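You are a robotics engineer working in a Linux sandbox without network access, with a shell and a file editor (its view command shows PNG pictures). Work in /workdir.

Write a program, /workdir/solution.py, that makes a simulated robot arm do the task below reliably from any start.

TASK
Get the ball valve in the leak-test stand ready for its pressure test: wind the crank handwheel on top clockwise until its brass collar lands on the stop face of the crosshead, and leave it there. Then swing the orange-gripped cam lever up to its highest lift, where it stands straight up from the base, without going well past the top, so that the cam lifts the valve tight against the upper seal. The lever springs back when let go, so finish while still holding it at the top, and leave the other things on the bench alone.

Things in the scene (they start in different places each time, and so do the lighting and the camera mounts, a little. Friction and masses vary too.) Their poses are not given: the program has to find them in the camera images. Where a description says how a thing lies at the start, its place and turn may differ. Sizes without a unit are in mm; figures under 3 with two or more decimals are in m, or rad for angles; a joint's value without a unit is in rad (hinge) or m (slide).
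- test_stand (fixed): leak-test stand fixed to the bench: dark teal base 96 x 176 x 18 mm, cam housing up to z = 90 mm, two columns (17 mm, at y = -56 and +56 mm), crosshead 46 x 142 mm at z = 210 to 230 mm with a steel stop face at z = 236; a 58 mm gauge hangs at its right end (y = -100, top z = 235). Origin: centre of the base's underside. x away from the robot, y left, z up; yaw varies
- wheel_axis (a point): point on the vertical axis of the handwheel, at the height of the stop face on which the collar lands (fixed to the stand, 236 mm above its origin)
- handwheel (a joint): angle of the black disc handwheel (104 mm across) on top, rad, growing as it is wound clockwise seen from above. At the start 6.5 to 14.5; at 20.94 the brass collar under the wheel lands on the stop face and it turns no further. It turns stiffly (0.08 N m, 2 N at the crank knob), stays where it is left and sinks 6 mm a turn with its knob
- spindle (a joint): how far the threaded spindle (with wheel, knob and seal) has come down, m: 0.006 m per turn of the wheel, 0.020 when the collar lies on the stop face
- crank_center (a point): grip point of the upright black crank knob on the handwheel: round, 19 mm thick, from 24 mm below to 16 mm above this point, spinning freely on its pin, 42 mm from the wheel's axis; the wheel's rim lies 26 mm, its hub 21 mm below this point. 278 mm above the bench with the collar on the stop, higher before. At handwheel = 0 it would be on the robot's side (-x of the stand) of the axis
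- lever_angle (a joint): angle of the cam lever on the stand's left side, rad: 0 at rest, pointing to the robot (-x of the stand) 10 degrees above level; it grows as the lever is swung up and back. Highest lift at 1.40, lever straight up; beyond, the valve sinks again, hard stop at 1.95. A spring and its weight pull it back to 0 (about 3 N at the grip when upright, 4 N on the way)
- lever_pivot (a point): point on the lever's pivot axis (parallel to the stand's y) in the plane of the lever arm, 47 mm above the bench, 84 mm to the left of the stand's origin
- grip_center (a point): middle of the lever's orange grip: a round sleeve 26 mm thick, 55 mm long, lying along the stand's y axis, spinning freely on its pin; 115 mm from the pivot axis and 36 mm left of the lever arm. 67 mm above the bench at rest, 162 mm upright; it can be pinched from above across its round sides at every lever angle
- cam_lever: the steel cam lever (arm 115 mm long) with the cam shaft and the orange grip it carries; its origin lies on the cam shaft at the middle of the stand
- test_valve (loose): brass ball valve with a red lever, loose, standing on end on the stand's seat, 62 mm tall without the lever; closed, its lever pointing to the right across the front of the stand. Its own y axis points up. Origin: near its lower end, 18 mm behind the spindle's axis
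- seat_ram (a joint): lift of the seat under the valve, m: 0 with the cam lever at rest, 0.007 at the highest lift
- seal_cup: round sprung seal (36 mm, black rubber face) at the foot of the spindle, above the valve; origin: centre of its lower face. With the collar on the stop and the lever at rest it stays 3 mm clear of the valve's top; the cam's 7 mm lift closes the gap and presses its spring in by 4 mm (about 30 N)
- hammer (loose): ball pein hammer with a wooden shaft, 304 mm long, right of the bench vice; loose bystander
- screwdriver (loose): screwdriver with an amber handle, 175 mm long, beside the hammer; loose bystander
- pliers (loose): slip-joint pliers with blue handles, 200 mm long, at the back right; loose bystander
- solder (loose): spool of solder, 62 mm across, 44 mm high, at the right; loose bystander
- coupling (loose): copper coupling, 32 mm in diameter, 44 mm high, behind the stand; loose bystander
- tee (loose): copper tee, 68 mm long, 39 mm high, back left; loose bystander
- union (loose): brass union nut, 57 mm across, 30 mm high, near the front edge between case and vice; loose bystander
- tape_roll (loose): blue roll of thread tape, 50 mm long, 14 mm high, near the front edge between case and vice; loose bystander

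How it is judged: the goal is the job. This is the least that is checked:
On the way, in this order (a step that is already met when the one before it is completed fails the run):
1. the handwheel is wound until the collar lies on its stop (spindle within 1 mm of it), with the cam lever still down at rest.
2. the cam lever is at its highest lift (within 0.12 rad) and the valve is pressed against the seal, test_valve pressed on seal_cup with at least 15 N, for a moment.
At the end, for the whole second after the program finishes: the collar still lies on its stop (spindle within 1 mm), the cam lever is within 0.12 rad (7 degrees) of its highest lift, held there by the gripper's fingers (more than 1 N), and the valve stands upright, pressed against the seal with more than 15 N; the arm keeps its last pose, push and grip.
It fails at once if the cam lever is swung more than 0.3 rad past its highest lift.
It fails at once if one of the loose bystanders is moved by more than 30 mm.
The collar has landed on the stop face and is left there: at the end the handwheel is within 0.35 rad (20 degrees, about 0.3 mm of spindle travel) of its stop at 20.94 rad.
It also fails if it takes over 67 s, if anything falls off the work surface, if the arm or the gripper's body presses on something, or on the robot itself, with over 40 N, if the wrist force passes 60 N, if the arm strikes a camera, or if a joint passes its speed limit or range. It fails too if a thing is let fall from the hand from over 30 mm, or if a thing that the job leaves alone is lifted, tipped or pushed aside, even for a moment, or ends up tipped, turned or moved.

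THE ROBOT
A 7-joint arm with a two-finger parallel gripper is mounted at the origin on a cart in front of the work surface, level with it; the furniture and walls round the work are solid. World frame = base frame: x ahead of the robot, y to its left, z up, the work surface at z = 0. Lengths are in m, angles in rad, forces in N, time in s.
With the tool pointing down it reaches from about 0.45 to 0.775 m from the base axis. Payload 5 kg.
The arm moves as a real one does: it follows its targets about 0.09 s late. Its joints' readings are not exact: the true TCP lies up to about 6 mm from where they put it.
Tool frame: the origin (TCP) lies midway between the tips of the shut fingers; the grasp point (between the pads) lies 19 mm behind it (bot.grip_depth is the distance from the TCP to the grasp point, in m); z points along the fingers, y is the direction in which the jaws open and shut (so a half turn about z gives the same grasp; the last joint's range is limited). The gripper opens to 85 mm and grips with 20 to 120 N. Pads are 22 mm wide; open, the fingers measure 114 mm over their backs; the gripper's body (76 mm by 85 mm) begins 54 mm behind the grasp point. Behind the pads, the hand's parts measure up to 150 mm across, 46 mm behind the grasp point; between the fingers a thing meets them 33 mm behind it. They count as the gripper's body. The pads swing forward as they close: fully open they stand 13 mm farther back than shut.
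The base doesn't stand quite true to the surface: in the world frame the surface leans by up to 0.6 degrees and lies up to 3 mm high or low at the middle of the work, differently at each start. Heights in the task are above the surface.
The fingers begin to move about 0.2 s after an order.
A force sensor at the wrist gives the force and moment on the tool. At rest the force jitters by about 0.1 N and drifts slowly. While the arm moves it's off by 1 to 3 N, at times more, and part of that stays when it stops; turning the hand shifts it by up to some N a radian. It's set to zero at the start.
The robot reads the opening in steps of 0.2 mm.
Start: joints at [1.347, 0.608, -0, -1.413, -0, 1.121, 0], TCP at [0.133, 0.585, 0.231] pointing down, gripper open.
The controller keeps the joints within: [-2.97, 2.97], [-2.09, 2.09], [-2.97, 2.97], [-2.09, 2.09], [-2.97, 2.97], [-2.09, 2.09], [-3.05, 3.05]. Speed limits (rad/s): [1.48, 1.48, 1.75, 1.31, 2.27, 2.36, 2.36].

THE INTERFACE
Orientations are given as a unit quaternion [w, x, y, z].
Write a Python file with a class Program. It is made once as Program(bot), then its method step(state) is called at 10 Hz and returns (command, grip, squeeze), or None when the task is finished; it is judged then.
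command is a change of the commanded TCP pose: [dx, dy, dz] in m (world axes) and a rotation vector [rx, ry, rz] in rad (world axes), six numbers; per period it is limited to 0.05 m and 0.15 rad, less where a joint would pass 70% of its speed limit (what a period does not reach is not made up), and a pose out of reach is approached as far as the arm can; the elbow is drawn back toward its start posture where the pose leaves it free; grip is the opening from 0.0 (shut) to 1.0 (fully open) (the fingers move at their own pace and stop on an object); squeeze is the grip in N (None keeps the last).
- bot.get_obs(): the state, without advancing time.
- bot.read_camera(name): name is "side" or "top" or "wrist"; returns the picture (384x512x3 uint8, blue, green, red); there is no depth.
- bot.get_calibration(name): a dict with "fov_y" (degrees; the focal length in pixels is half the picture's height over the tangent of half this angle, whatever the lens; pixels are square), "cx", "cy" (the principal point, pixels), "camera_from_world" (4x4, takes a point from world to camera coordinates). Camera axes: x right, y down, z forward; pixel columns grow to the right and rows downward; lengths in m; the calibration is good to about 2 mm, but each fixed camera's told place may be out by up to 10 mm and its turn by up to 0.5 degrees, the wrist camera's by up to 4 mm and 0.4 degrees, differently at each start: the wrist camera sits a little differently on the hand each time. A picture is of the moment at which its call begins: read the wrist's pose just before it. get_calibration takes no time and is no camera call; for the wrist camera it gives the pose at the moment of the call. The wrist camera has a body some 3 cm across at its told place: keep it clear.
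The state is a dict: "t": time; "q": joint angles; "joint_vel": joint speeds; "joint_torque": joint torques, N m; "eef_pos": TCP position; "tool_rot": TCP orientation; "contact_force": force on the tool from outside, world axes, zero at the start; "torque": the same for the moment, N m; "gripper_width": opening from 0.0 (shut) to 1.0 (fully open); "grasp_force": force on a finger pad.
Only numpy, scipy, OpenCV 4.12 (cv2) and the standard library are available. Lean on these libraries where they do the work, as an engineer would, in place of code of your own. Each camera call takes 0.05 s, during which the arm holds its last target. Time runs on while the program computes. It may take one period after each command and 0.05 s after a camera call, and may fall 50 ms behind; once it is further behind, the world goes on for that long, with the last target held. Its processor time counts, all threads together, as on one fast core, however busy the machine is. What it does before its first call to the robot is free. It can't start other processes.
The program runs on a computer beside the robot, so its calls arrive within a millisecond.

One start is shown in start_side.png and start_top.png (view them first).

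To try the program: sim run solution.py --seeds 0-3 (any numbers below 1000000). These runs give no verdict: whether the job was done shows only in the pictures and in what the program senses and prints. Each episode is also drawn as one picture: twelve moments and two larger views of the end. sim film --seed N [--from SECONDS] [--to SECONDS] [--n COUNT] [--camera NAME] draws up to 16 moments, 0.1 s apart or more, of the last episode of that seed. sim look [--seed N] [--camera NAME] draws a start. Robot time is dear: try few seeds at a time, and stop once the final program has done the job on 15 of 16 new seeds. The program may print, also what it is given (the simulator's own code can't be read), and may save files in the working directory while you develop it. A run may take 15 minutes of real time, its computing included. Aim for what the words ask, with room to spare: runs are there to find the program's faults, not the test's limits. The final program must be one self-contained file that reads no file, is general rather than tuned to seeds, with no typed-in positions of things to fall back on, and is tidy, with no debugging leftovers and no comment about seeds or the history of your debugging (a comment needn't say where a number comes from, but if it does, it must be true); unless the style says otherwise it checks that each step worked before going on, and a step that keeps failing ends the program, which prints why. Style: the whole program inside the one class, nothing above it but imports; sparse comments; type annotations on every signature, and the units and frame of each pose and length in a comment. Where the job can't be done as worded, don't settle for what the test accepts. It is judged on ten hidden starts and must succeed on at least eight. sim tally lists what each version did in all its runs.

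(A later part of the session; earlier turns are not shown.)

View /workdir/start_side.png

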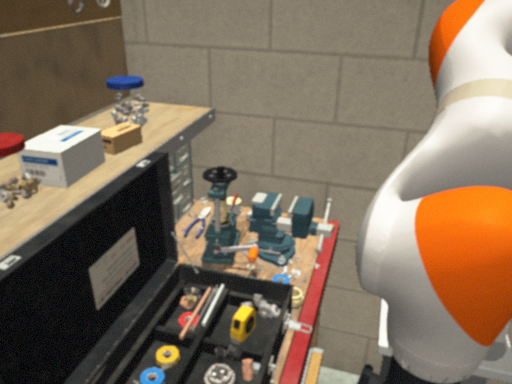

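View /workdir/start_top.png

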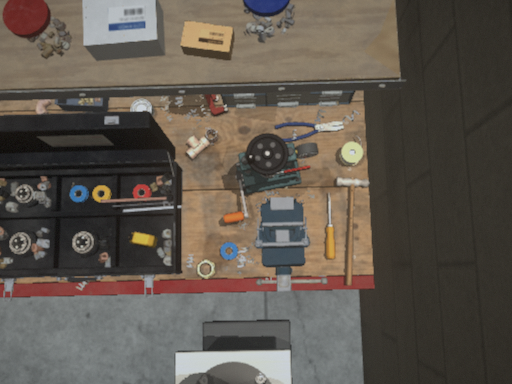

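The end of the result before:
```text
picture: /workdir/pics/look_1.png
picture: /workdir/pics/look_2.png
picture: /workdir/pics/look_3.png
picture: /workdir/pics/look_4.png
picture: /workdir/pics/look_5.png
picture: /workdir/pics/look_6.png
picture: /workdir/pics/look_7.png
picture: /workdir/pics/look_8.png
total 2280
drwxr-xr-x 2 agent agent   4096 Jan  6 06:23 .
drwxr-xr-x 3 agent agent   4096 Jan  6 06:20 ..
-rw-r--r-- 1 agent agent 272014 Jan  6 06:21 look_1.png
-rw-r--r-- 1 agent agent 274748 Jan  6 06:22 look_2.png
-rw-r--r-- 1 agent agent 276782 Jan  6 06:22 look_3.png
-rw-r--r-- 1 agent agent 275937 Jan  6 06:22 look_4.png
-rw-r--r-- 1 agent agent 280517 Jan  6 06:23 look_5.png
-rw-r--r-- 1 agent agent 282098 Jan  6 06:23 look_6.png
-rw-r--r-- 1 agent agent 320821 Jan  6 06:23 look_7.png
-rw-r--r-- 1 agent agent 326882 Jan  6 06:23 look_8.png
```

```bash
cd /workdir; python3 -c "
import cv2,numpy as np
ims=[cv2.resize(cv2.imread(f'pics/look_{i}.png')[70:310,140:400],None,fx=2.4,fy=2.4,interpolation=cv2.INTER_CUBIC) for i in range(1,7)]
cv2.imwrite('m.png',np.vstack([np.hstack(ims[:3]),np.hstack(ims[3:])]))
"
```

View /workdir/m.png

View /workdir/pics/look_7.png

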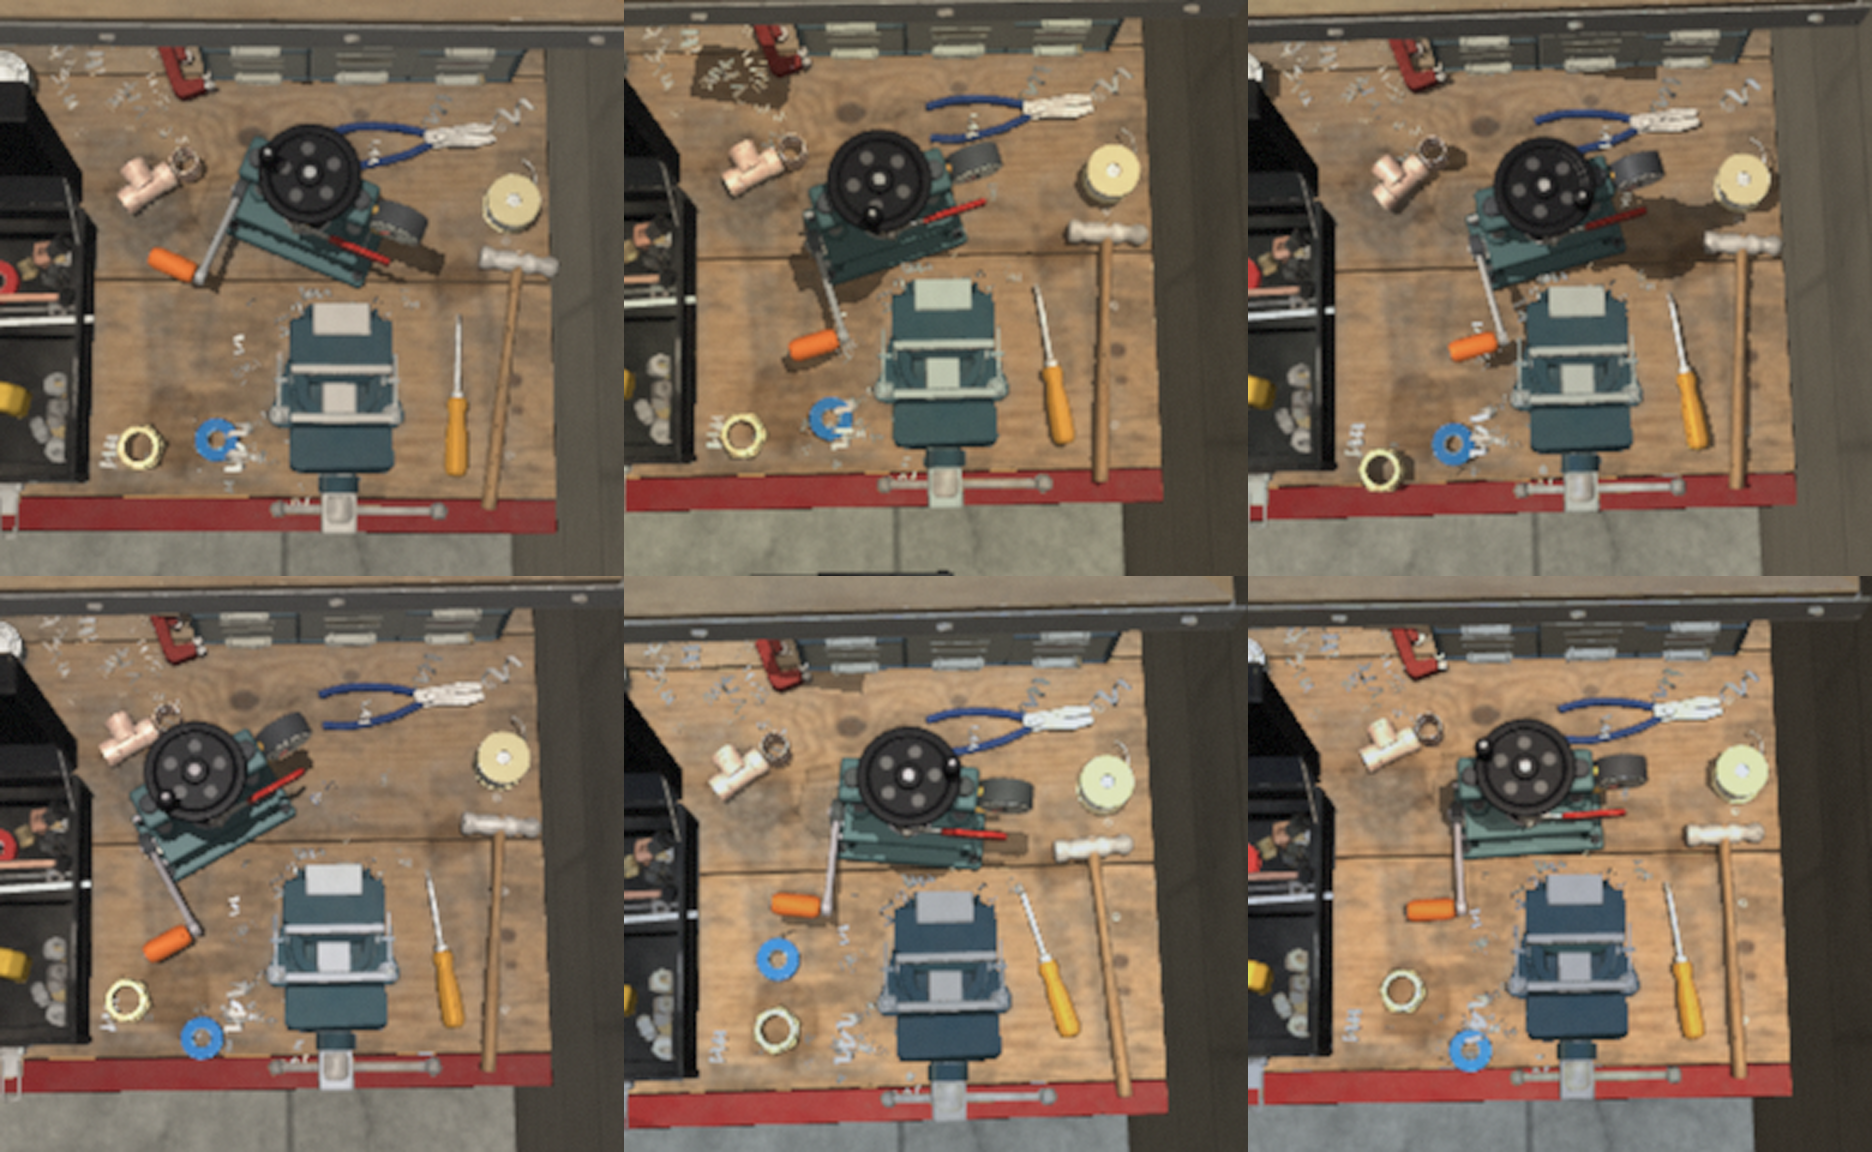

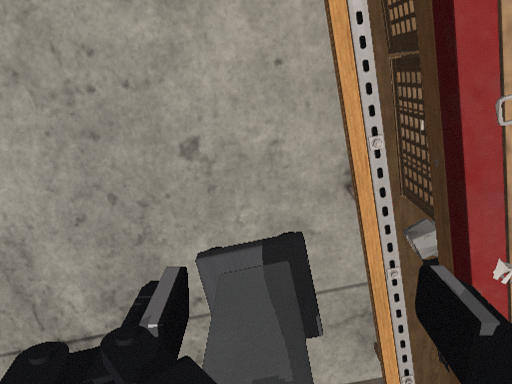

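```bash
cd /workdir; mkdir -p d; cat > p0.py <<'E'
import numpy as np, cv2, pickle
class Program:
    def __init__(s,bot):
        s.bot=bot
        np.set_printoptions(precision=4,suppress=True)
        o=bot.get_obs(); print(o, bot.grip_depth, [a for a in dir(bot) if not a.startswith('_')])
        d={'o':o}
        for n in('top','side','wrist'):
            c=bot.get_calibration(n); print(n,c, np.linalg.inv(c['camera_from_world'])); d[n]=(c,bot.read_camera(n))
        pickle.dump(d,open('d/p0.pkl','wb'))
    def step(s,st): return None
E
time sim run p0.py --seeds 0; ls d pics
```

```text
seed 0: ran (1.45 s)
  peaks (forces smoothed over 0.04 s; joint_speed as a share of its limit): {'wrist_N': 0.02, 'joint_speed': 0.0}
  printed:
    {'t': 0.0, 'q': array([ 1.347 ,  0.6078,  0.    , -1.4132,  0.    ,  1.1206,  0.    ]), 'joint_vel': array([-0.0035, -0.0016, -0.0024, -0.0007,  0.0014,  0.0043,  0.0005]), 'joint_torque': array([ -0.0991, -58.6995,  -0.5517,  23.7691,  -0.6454,   0.0188,
             0.0063]), 'eef_pos': array([0.1332, 0.585 , 0.2313]), 'tool_rot': array([ 0.    ,  0.7816,  0.6237, -0.    ]), 'contact_force': array([0., 0., 0.]), 'torque': array([-0.0045, -0.0029, -0.0067]), 'grasp_force': 0.0, 'gripper_width': 1.0009953161592504} 0.0187 ['PlanningError', 'get_calibration', 'get_obs', 'grip_depth', 'read_camera']
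    top {'fov_y': 40.01060026862807, 'cx': 264.0256520404705, 'cy': 188.00428557721716, 'camera_from_world': array([[-0.0002, -1.    , -0.0037, -0.1005],
           [-0.9876,  0.0008, -0.157 ,  0.5957],
           [ 0.157 ,  0.0036, -0.9876,  1.412 ],
           [ 0.    ,  0.    ,  0.    ,  1.    ]])} [[-0.0002 -0.9876  0.157   0.3667]
     [-1.      0.0008  0.0036 -0.1061]
     [-0.0037 -0.157  -0.9876  1.4876]
     [ 0.      0.      0.      1.    ]]
    side {'fov_y': 46.60506711381058, 'cx': 249.98003144604394, 'cy': 194.6452414495009, 'camera_from_world': array([[-0.9546, -0.2976, -0.0121,  0.4907],
           [-0.1251,  0.4373, -0.8906,  0.287 ],
           [ 0.2703, -0.8486, -0.4547,  1.1571],
           [ 0.    ,  0.    ,  0.    ,  1.    ]])} [[-0.9546 -0.1251  0.2703  0.1915]
     [-0.2976  0.4373 -0.8486  1.0025]
     [-0.0121 -0.8906 -0.4547  0.7877]
     [ 0.      0.      0.      1.    ]]
    wrist {'fov_y': 52.78702591682886, 'cx': 258.67380108305326, 'cy': 192.02490019789946, 'camera_from_world': array([[ 0.9752, -0.2214,  0.0001,  0.0143],
           [-0.212 , -0.9335,  0.2894,  0.5366],
           [-0.0639, -0.2822, -0.9572,  0.5526],
           [ 0.    ,  0.    ,  0.    ,  1.    ]])} [[ 0.9752 -0.212  -0.0639  0.1351]
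     [-0.2214 -0.9335 -0.2822  0.66  ]
     [ 0.0001  0.2894 -0.9572  0.3737]
     [ 0.      0.      0.      1.    ]]
1 run
d:
p0.pkl

pics:
look_1.png
look_2.png
look_3.png
look_4.png
look_5.png
look_6.png
look_7.png
look_8.png

real	0m21.967s
user	0m0.035s
sys	0m0.015s
```

```bash
cd /workdir; python3 -c "
import cv2,pickle,numpy as np
d=pickle.load(open('d/p0.pkl','rb'))
cv2.imwrite('m.png',np.hstack([cv2.resize((255*(d[n][1]/255.)**.6).astype('u1'),None,fx=2,fy=2,interpolation=cv2.INTER_CUBIC) for n in('top','side')]))
"; (for s in 6 7 8 9 10 11 12 13 14 15 16 17; do sim look --seed $s --camera top; done > looks.txt 2>&1 &) 
```

View /workdir/m.png

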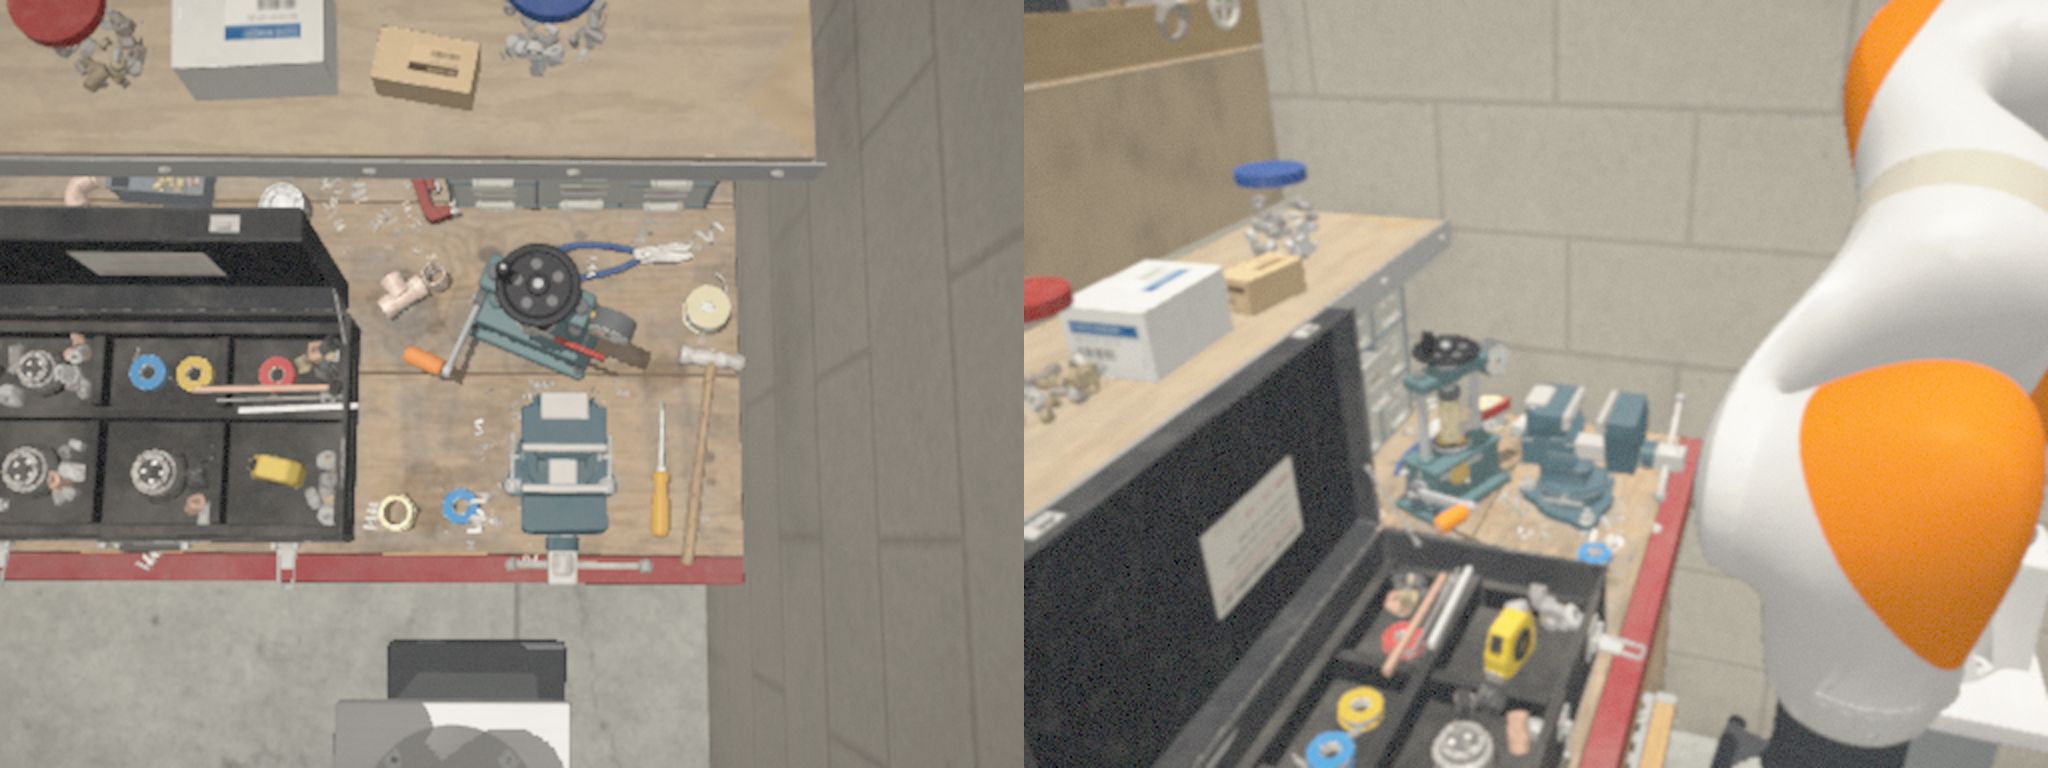

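```bash
cd /workdir; cat > geo.py <<'E'
import numpy as np,pickle,cv2
np.set_printoptions(precision=4,suppress=True,linewidth=150)
def ray(c,u,v):
    f=192/np.tan(np.radians(c['fov_y'])/2); T=np.linalg.inv(c['camera_from_world'])
    d=T[:3,:3]@np.array([(u-c['cx'])/f,(v-c['cy'])/f,1]); return T[:3,3],d/np.linalg.norm(d)
def tri(rs):
    A=sum(np.eye(3)-np.outer(d,d) for o,d in rs); b=sum((np.eye(3)-np.outer(d,d))@o for o,d in rs)
    p=np.linalg.solve(A,b); return p,[round(1e3*np.linalg.norm(np.cross(p-o,d)),2) for o,d in rs]
E
python3 -c "
from geo import *
d=pickle.load(open('d/p0.pkl','rb'))
for n,a,b in [('lid',(303,240),(1354,314)),('lidback',(303,210),(1328,308)),('shelf',(822,163),(1449,221)),('hub',(538,283),(1446,344)),('grip',(424,360),(1452,517)),('casecorner',(352,540),(1605,567)),('vice',(606,532),(1645,396)),('vice2',(524,406),(1526,402))]:
    print(n,tri([ray(d['top'][0],a[0]/2,a[1]/2),ray(d['side'][0],(b[0]-1024)/2,b[1]/2)]))
"; sleep 240; cat looks.txt
```

```text
lid (array([0.682 , 0.1365, 0.3947]), [np.float64(6.39), np.float64(6.39)])
lidback (array([0.7146, 0.1368, 0.3988]), [np.float64(5.75), np.float64(5.75)])
shelf (array([ 0.7915, -0.4389,  0.3342]), [np.float64(4.62), np.float64(4.62)])
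hub (array([ 0.6728, -0.1149,  0.2479]), [np.float64(4.67), np.float64(4.67)])
grip (array([0.6122, 0.0413, 0.0544]), [np.float64(4.85), np.float64(4.85)])
casecorner (array([0.3693, 0.1299, 0.0866]), [np.float64(2.21), np.float64(2.21)])
vice (array([ 0.381 , -0.1983,  0.16  ]), [np.float64(0.0), np.float64(0.0)])
vice2 (array([ 0.5376, -0.096 ,  0.1786]), [np.float64(0.9), np.float64(0.9)])
picture: /workdir/pics/look_9.png
picture: /workdir/pics/look_10.png
picture: /workdir/pics/look_11.png
picture: /workdir/pics/look_12.png
picture: /workdir/pics/look_13.png
picture: /workdir/pics/look_14.png
picture: /workdir/pics/look_15.png
picture: /workdir/pics/look_16.png
picture: /workdir/pics/look_17.png
picture: /workdir/pics/look_18.png
picture: /workdir/pics/look_19.png
picture: /workdir/pics/look_20.png
```

```bash
cd /workdir; python3 -c "
import cv2,numpy as np
ims=[cv2.resize(cv2.imread(f'pics/look_{i}.png')[80:290,130:380],None,fx=1.9,fy=1.9,interpolation=cv2.INTER_CUBIC) for i in range(9,21)]
cv2.imwrite('m.png',np.vstack([np.hstack(ims[i:i+4]) for i in (0,4,8)]))
"
```

View /workdir/m.png

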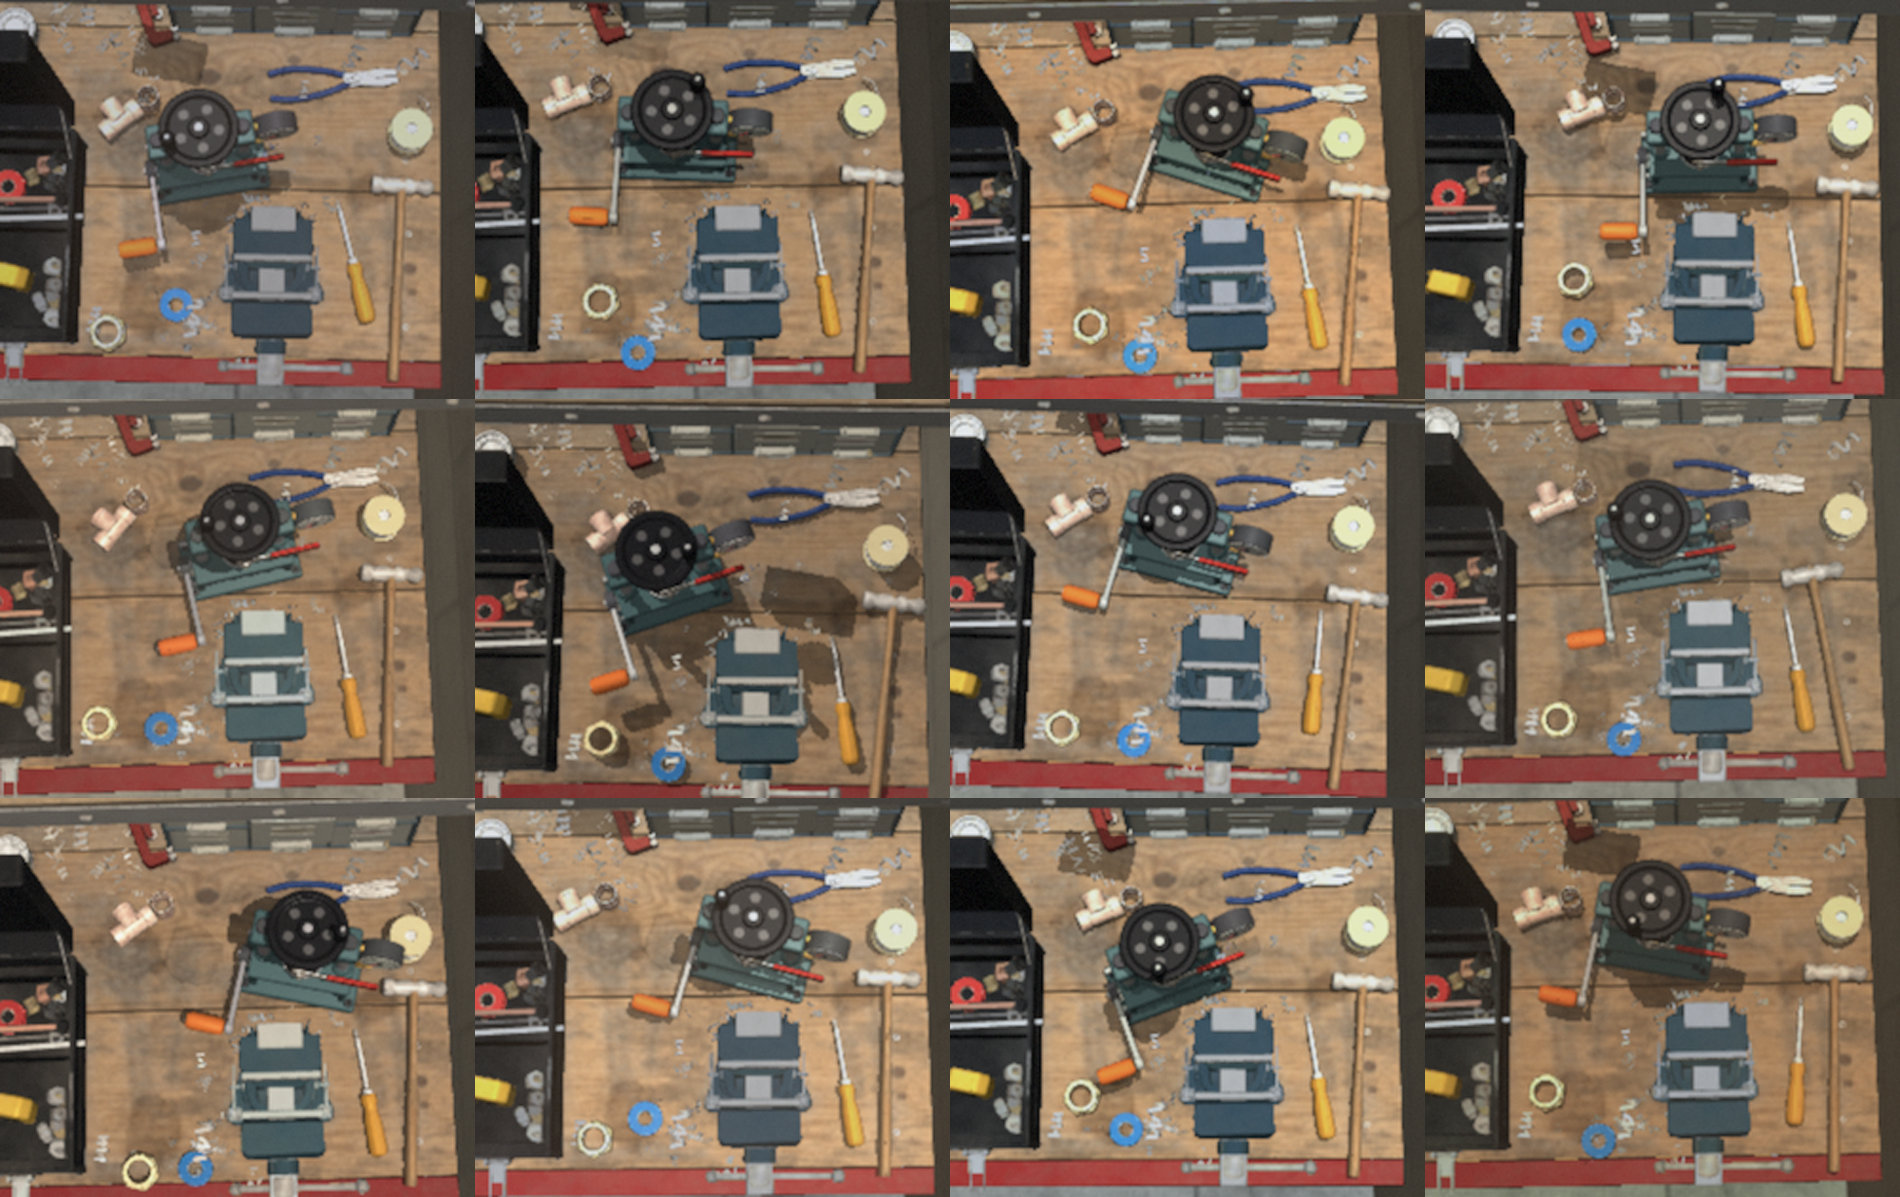

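```bash
cd /workdir; cat > c.py <<'E'
from geo import *
d=pickle.load(open('d/p0.pkl','rb')); c=d['top'][0]
ref=d['top'][1]
def onz(u,v,z):
    o,r=ray(c,u,v); return o+r*(z-o[2])/r[2]
sift=cv2.SIFT_create(); k0,d0=sift.detectAndCompute(ref,None)
for n in ['start_top.png']+[f'pics/look_{i}.png' for i in list(range(1,7))+list(range(9,21))]:
    im=cv2.imread(n)
    k1,d1=sift.detectAndCompute(im,None)
    m=[a for a,b in cv2.BFMatcher().knnMatch(d1,d0,k=2) if a.distance<.7*b.distance]
    H,_=cv2.findHomography(np.float32([k1[a.queryIdx].pt for a in m]),np.float32([k0[a.trainIdx].pt for a in m]),cv2.RANSAC,1.5)
    im=cv2.warpPerspective(im,H,(512,384))
    hsv=cv2.cvtColor(cv2.GaussianBlur(im,(0,0),.7),cv2.COLOR_BGR2HSV)
    mk=cv2.inRange(hsv,(5,160,90),(16,255,255))
    N,L,S,C=cv2.connectedComponentsWithStats(mk)
    big=[i for i in range(1,N) if S[i,4]>20]
    i=max(big,key=lambda i:S[i,4]); g=onz(*C[i],.067)
    V=hsv[...,2].astype('f4'); yy,xx=np.mgrid[-28:29,-28:29]; r=np.hypot(xx,yy)
    T=np.where(r<2.5,1,np.where(r<22.4,0,.5)).astype('f4')
    R=cv2.matchTemplate(V,T,cv2.TM_CCOEFF_NORMED,mask=(r<28).astype('f4')); R=np.nan_to_num(R)
    _,mx,_,p=cv2.minMaxLoc(R); w=onz(p[0]+28,p[1]+28,.265)
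    e=g[:2]-w[:2]; yaw=np.arctan2(e[1],e[0])-np.arctan2(120,-113.25); yaw=(yaw+np.pi)%(2*np.pi)-np.pi
    cam=lambda t:w[:2]+np.array([[np.cos(yaw),-np.sin(yaw)],[np.sin(yaw),np.cos(yaw)]])@[-.123*np.sin(np.radians(t)),.198]
    print(n[-11:],S[big,4],np.median(hsv[L==i],0),round(mx,2),w[:2],g[:2],round(np.hypot(*e),3),round(np.degrees(yaw)),cam(0),cam(25))
E
python3 c.py
```

```text
art_top.png [157] [ 12. 179. 197.] 0.6 [ 0.6475 -0.1111] [ 0.5186 -0.0127] 0.162 9 [0.6155 0.0843] [0.5642 0.0759]
/look_1.png [170] [ 11. 189. 214.] 0.73 [ 0.6719 -0.1135] [0.6156 0.0433] 0.167 -24 [0.7512 0.0679] [0.7035 0.0887]
/look_2.png [185] [ 11. 191. 213.] 0.68 [ 0.6378 -0.0826] [ 0.4979 -0.0013] 0.162 16 [0.5816 0.1072] [0.5318 0.0924]
/look_3.png [164] [ 11. 189. 219.] 0.66 [ 0.6426 -0.1158] [ 0.5059 -0.0272] 0.163 14 [0.5958 0.0765] [0.5453 0.0642]
/look_4.png [180] [ 10. 188. 217.] 0.53 [ 0.6379 -0.0091] [0.4819 0.0434] 0.165 28 [0.5448 0.1656] [0.4989 0.1412]
/look_5.png [163] [ 13. 184. 214.] 0.69 [ 0.6548 -0.1111] [0.5597 0.0211] 0.163 -8 [0.6811 0.0851] [0.6295 0.092 ]
/look_6.png [170] [ 13.  184.  208.5] 0.65 [ 0.65   -0.0945] [0.5348 0.0196] 0.162 2 [0.6433 0.1034] [0.5913 0.1016]
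/look_9.png [140] [ 14. 175. 192.] 0.54 [ 0.6403 -0.0471] [0.507  0.0483] 0.164 11 [0.6023 0.1473] [0.5513 0.1373]
look_10.png [171] [ 12. 186. 203.] 0.58 [ 0.6622 -0.0659] [0.5585 0.0619] 0.165 -4 [0.6771 0.1315] [0.6252 0.1354]
look_11.png [150] [ 13. 185. 213.] 0.64 [ 0.6743 -0.1349] [0.6084 0.0157] 0.164 -20 [0.7411 0.0514] [0.6922 0.069 ]
look_12.png [148] [ 13. 180. 217.] 0.52 [ 0.6645 -0.1254] [ 0.5454 -0.0096] 0.166 2 [0.656  0.0724] [0.604  0.0702]
look_13.png [165  32] [ 10. 184. 216.] 0.71 [ 0.6572 -0.1182] [ 0.5241 -0.0221] 0.164 11 [0.62   0.0762] [0.569  0.0665]
look_14.png [162] [ 11.  192.  196.5] 0.68 [ 0.6379 -0.0186] [0.4944 0.0609] 0.164 18 [0.5779 0.1701] [0.5283 0.1543]
look_15.png [167] [ 13. 184. 220.] 0.62 [ 0.6744 -0.0826] [0.5933 0.0597] 0.164 -14 [0.7212 0.1098] [0.6707 0.1221]
look_16.png [158] [ 11.  183.  217.5] 0.65 [ 0.6451 -0.0708] [0.5193 0.0303] 0.161 8 [0.618  0.1254] [0.5665 0.1182]
look_17.png [179] [ 11. 188. 211.] 0.73 [ 0.6596 -0.1824] [ 0.576  -0.0412] 0.164 -13 [0.7032 0.0107] [0.6525 0.0222]
look_18.png [156] [ 12.5 175.  215. ] 0.58 [ 0.6596 -0.1396] [0.5818 0.0046] 0.164 -15 [0.7108 0.0516] [0.6606 0.0651]
look_19.png [174] [ 12.  186.  215.5] 0.58 [ 0.6258 -0.0495] [0.4794 0.0239] 0.164 20 [0.5581 0.1365] [0.5092 0.1188]
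look_20.png [173 147] [ 10. 186. 190.] 0.52 [ 0.6719 -0.0778] [0.5861 0.0624] 0.164 -12 [0.7127 0.1159] [0.6619 0.1267]
```

```bash
cd /workdir; cat > p1.py <<'E'
import numpy as np, cv2, pickle
from scipy.spatial.transform import Rotation as Rot
def down(az): return Rot.from_euler('z',az)*Rot.from_euler('x',np.pi)
class Program:
    def __init__(s,bot):
        s.bot=bot; s.g=s.run(); s.log=[]; s.views=[]
        o=bot.get_obs(); s.p=o['eef_pos'].copy(); s.R=Rot.from_quat(o['tool_rot'],scalar_first=True); s.grip=1.
    def go(s,p,R):
        c=np.r_[p-s.p,(R*s.R.inv()).as_rotvec()]; s.p=np.array(p); s.R=R
        return c,s.grip,40
    def move(s,p,az,T,cyl=False):
        p0=s.p.copy(); a0=s.az; p=np.array(p,float); n=int(T*10)
        c=lambda p:np.array([np.hypot(*p[:2]),np.arctan2(p[1],p[0]),p[2]])
        for i in range(1,n+1):
            u=.5-.5*np.cos(np.pi*i/n)
            r,a,z=c(p0)+(c(p)-c(p0))*u
            yield s.go(np.array([r*np.cos(a),r*np.sin(a),z]),down(a0+(az-a0)*u))
        s.az=az
    def snap(s):
        for i in range(6): yield s.go(s.p,s.R)
        o=s.bot.get_obs(); c=s.bot.get_calibration('wrist'); s.views.append((o,c,s.bot.read_camera('wrist')))
        print(o['t'],o['eef_pos']-s.p,(Rot.from_quat(o['tool_rot'],scalar_first=True)*s.R.inv()).as_rotvec(),o['q'],o['contact_force'])
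    def run(s):
        np.set_printoptions(precision=4,suppress=True,linewidth=200)
        s.az=1.347; r=np.radians
        s.views.append((s.bot.get_obs(),s.bot.get_calibration('top'),s.bot.read_camera('top')))
        w=np.array([.66,-.066])
        yield from s.move([.133,.585,.46],s.az,1.3)
        yield from s.move([*w,.46],0,2.8)
        yield from s.snap()
        yield from s.move([*w,.40],r(-45),1.2); yield from s.snap()
        yield from s.move([*w,.40],r(-90),1.2); yield from s.snap()
        yield from s.move([*w,.40],r(-135),1.2); yield from s.snap()
        yield from s.move([*w,.35],r(-135),1.); yield from s.snap()
        yield from s.move([.56,.06,.35],r(-94),1.5); yield from s.snap()
        yield from s.move([.56,.06,.22],r(-94),1.5); yield from s.snap()
        yield from s.move([.56,.06,.45],r(-94),1.5)
        yield from s.move([.60,.12,.45],r(0),1.8); yield from s.snap()
        yield from s.move([.60,.05,.45],r(-60),1.5); yield from s.snap()
        pickle.dump((s.views,s.log),open('d/p1.pkl','wb'))
    def step(s,st):
        s.log.append((st,s.p.copy()))
        return next(s.g,None)
E
time sim run p1.py --seeds 7; python3 -c "
import cv2,pickle,numpy as np
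v,l=pickle.load(open('d/p1.pkl','rb'))
ims=[x[2] for x in v[1:]]
cv2.imwrite('m.png',np.vstack([np.hstack(ims[i:i+3]) for i in (0,3,6)]))"
```

View /workdir/m.png

```text
seed 7: ran (23.7 s)
  peaks (forces smoothed over 0.04 s; joint_speed as a share of its limit): {'wrist_N': 1.5, 'joint_speed': 0.54}
  printed:
    4.75 [-0.0023  0.003  -0.    ] [-0.  0. -0.] [-0.0263  0.6959 -0.1808 -0.6878  0.1177  1.7647 -0.1429] [-0.1097 -0.5509  0.0714]
    6.6 [-0.0023  0.003  -0.    ] [0. 0. 0.] [-0.0159  0.6742 -0.1719 -0.8754  0.1071  1.5991  0.6377] [-0.4035 -0.4688  0.3402]
    8.45 [-0.0023  0.003  -0.    ] [-0.  0.  0.] [-0.0157  0.6743 -0.1724 -0.8754  0.1074  1.5991  1.423 ] [-0.5028 -0.4497  0.1413]
    10.3 [-0.0023  0.003  -0.    ] [ 0.  0. -0.] [-0.0155  0.6743 -0.1727 -0.8754  0.1075  1.5991  2.2083] [-0.5394 -0.4057  0.3047]
    11.95 [-0.0023  0.003   0.    ] [-0.  0. -0.] [-0.0505  0.6765 -0.0888 -0.9919  0.0558  1.4754  2.231 ] [-0.043  -0.5612  0.2257]
    14.1 [-0.0023  0.003   0.    ] [-0. -0.  0.] [ 0.0655  0.4234  0.0671 -1.3843 -0.0283  1.3348  1.7739] [-0.3432 -0.5613 -0.1856]
    16.25 [-0.0023  0.003   0.    ] [-0.  0. -0.] [ 0.0919  0.5388  0.0288 -1.559  -0.0171  1.044   1.7659] [-0.9242 -0.1604  0.3242]
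    20.2 [-0.0023  0.003  -0.    ] [-0.  0.  0.] [ 0.1049  0.531   0.181  -0.9786 -0.0915  1.6389  0.2552] [-0.5012 -0.1252 -0.106 ]
    22.35 [-0.0023  0.003   0.    ] [0. 0. 0.] [ 0.1154  0.498  -0.0473 -1.0221  0.0226  1.6219  1.1221] [-0.1702 -0.3192  0.0201]
seed 7 drawn, picture: /workdir/pics/film_2_7.png
1 run

real	2m23.583s
user	0m0.037s
sys	0m0.008s
```

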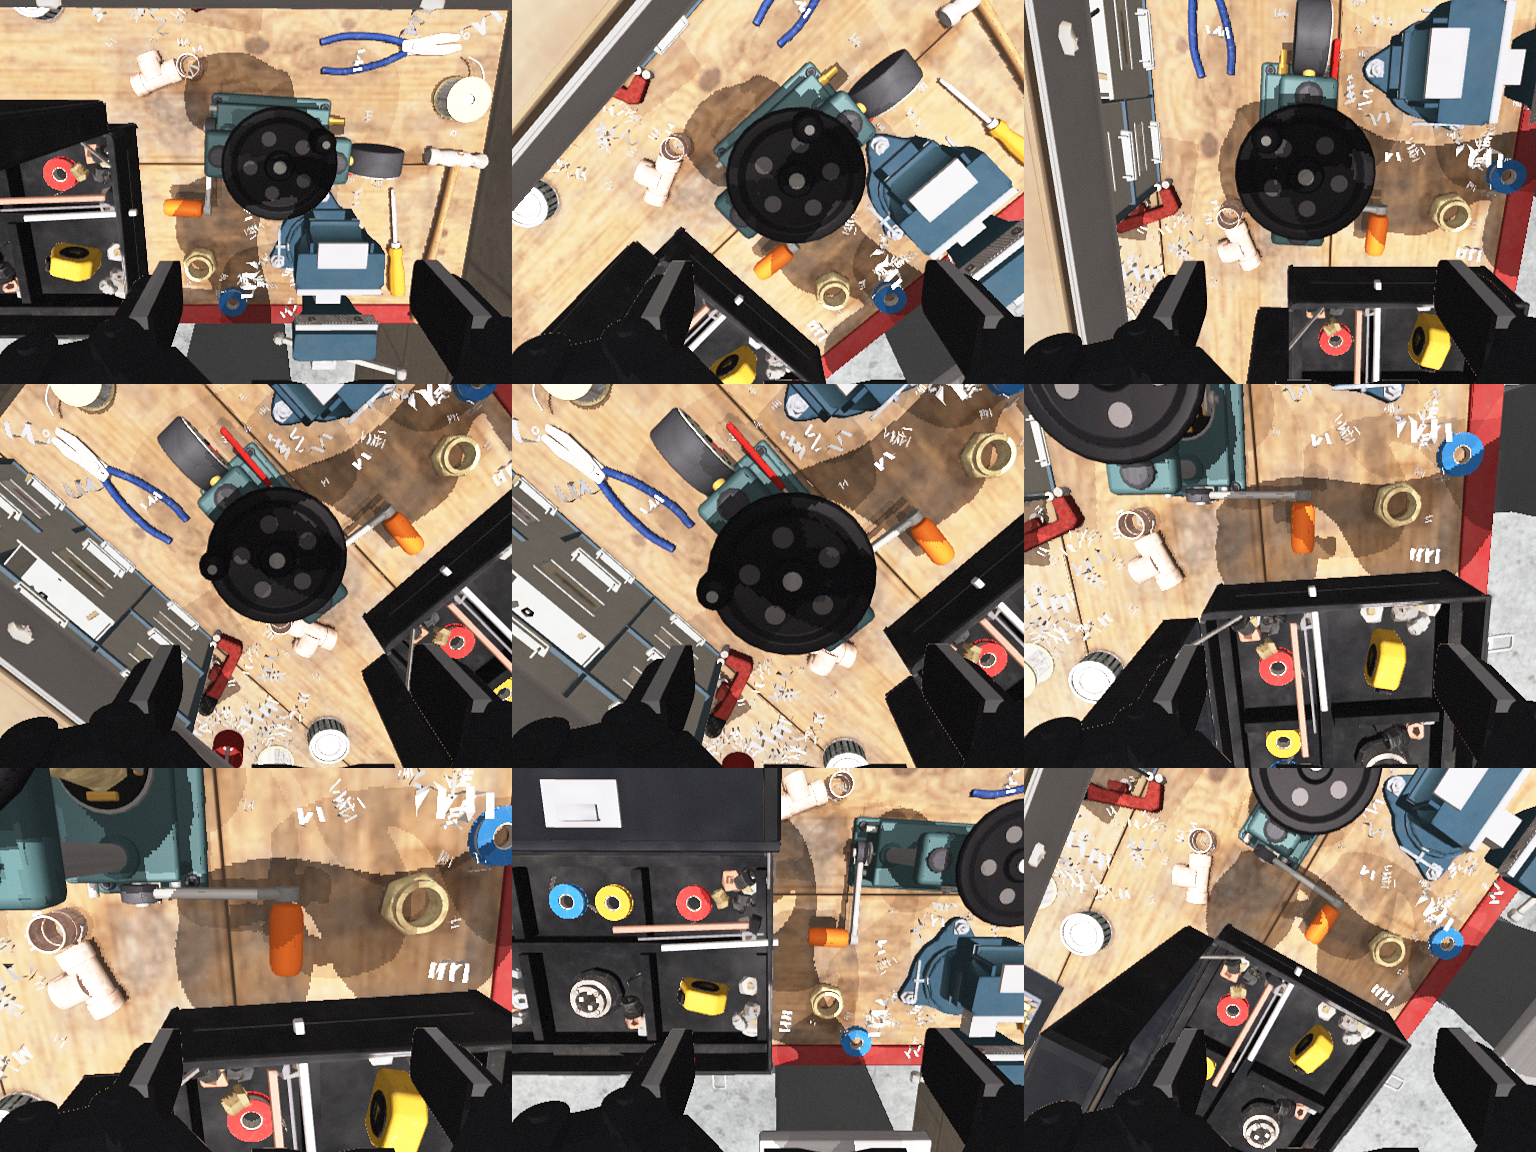

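```bash
cd /workdir; python3 -c "
import cv2,pickle,numpy as np
v,l=pickle.load(open('d/p1.pkl','rb'))
ims=[cv2.resize((255*(x[2][85:285,180:380]/255.)**.5).astype('u1'),None,fx=3,fy=3,interpolation=cv2.INTER_CUBIC) for x in v[1:6]]+[cv2.resize(v[7][2][60:260,160:360],None,fx=3,fy=3)]
cv2.imwrite('m.png',np.vstack([np.hstack(ims[i:i+3]) for i in (0,3)]))
print(v[3][2][177,230:335:2,1]); print(v[3][2][141,225:265,1])
np.set_printoptions(precision=4,suppress=True)
for st,p in l[10:50]: print(round(st['t'],2),st['eef_pos'],p,st['contact_force'])
"
```

View /workdir/m.png

```text
[ 17   6  18  15  12  17  12  17  15  14  14   4  17  17  12  11  15  11
  19  16  17  15  82  93  92  96  95  96  94 112  31  27  22  27  13  16
  28  15  27  30  55  65  67  65  71  60  23  22  23  13  58  35  26]
[ 40  41  23  20  16  20  20  23  26  26  23  20 149 157 150 146 145 146
 152 146 153 140  52  23  24  19  24  19  16  12  15  14  13  41  83  83
  87  57  42  21]
1.05 [0.1331 0.5853 0.4151] [0.133  0.585  0.4312] [ 0.4728 -0.4538  0.3229]
1.15 [0.1331 0.5852 0.4345] [0.133  0.585  0.4469] [0.6191 0.75   0.0302]
1.25 [0.133  0.5852 0.4487] [0.133  0.585  0.4567] [-0.098   0.1185  0.3571]
1.35 [0.133  0.5851 0.4569] [0.133 0.585 0.46 ] [-0.6677 -0.1062  1.1338]
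1.45 [0.1338 0.5849 0.4597] [0.1357 0.5846 0.46  ] [-0.0309  0.176   0.7948]
1.55 [0.138  0.5843 0.46  ] [0.1438 0.5833 0.46  ] [-0.9087 -0.3496  0.5855]
1.65 [0.1472 0.5827 0.46  ] [0.1571 0.5808 0.46  ] [-2.1888  0.4498  0.1739]
1.75 [0.1617 0.5799 0.46  ] [0.1754 0.577  0.46  ] [-0.2753 -0.5668  0.9796]
1.85 [0.1811 0.5757 0.46  ] [0.1985 0.5713 0.46  ] [-1.7498 -0.6114 -0.0408]
1.95 [0.2052 0.5695 0.46  ] [0.2259 0.5632 0.46  ] [ 0.4158  1.2786 -1.3811]
2.05 [0.2334 0.5608 0.46  ] [0.257  0.5524 0.46  ] [0.613  0.438  0.0958]
2.15 [0.2652 0.5492 0.46  ] [0.2912 0.5381 0.46  ] [ 0.1832  0.6357 -1.9517]
2.25 [0.2999 0.5341 0.46  ] [0.3276 0.5202 0.46  ] [-1.8182  0.8039  0.175 ]
2.35 [0.3367 0.5152 0.46  ] [0.3656 0.4981 0.46  ] [-0.5864  1.3164 -0.2765]
2.45 [0.3748 0.4923 0.46  ] [0.404  0.4718 0.46  ] [0.9951 1.3914 0.5784]
2.55 [0.4131 0.465  0.46  ] [0.4419 0.4414 0.46  ] [-0.4293  0.4806  0.4254]
2.65 [0.4506 0.4337 0.46  ] [0.4784 0.4069 0.46  ] [0.3273 0.349  0.4163]
2.75 [0.4863 0.3988 0.4599] [0.5127 0.3689 0.46  ] [ 2.6167 -0.1427  0.0276]
2.85 [0.519  0.361  0.4599] [0.5439 0.3281 0.46  ] [ 1.2553  0.5416 -0.7869]
2.95 [0.5486 0.3207 0.4599] [0.5715 0.2851 0.46  ] [ 0.5487 -0.5492  0.6595]
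3.05 [0.5749 0.2782 0.4599] [0.5951 0.241  0.46  ] [ 1.3313  0.4092 -0.6209]
3.15 [0.5975 0.2341 0.4599] [0.6146 0.1968 0.46  ] [ 1.9762 -1.0003 -0.1884]
3.25 [0.6161 0.1901 0.46  ] [0.6301 0.1534 0.46  ] [ 0.5105 -1.7006 -1.2141]
3.35 [0.6306 0.1472 0.46  ] [0.6417 0.1119 0.46  ] [ 0.8417 -0.5743  0.1219]
3.45 [0.6414 0.1063 0.46  ] [0.6499 0.0732 0.46  ] [ 0.824  -0.6292  1.5386]
3.55 [0.6489 0.0685 0.46  ] [0.6553 0.0382 0.46  ] [ 0.3164  0.5061 -0.1627]
3.65 [0.6537 0.0344 0.46  ] [0.6584 0.0074 0.46  ] [ 0.4267 -0.6076 -0.3632]
3.75 [0.6565 0.0048 0.46  ] [ 0.6599 -0.0185  0.46  ] [-0.1581 -1.0988  0.6862]
3.85 [ 0.6577 -0.0199  0.46  ] [ 0.6604 -0.0391  0.46  ] [-0.268  -1.5094  0.8775]
3.95 [ 0.658  -0.0391  0.46  ] [ 0.6603 -0.054   0.46  ] [-0.0765 -1.8602  0.333 ]
4.05 [ 0.6579 -0.0526  0.46  ] [ 0.6601 -0.063   0.46  ] [ 0.1834 -0.802  -0.3679]
4.15 [ 0.6577 -0.0603  0.46  ] [ 0.66  -0.066  0.46 ] [-0.7933 -1.7199  0.0284]
4.25 [ 0.6577 -0.0628  0.46  ] [ 0.66  -0.066  0.46 ] [-0.2996 -1.2082 -0.2312]
4.35 [ 0.6577 -0.063   0.46  ] [ 0.66  -0.066  0.46 ] [-0.2405 -0.5797  0.0808]
4.45 [ 0.6577 -0.063   0.46  ] [ 0.66  -0.066  0.46 ] [-0.1962 -0.4172 -0.221 ]
4.55 [ 0.6577 -0.063   0.46  ] [ 0.66  -0.066  0.46 ] [-0.1173 -0.5058  0.0335]
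4.65 [ 0.6577 -0.063   0.46  ] [ 0.66  -0.066  0.46 ] [-0.1927 -0.6853  0.063 ]
4.75 [ 0.6577 -0.063   0.46  ] [ 0.66  -0.066  0.46 ] [-0.1097 -0.5509  0.0714]
4.9 [ 0.6577 -0.063   0.4597] [ 0.66  -0.066  0.459] [-0.2894 -0.6705  0.2888]
5.0 [ 0.6577 -0.063   0.4581] [ 0.66  -0.066  0.456] [-0.0964 -0.2389  0.9404]
```

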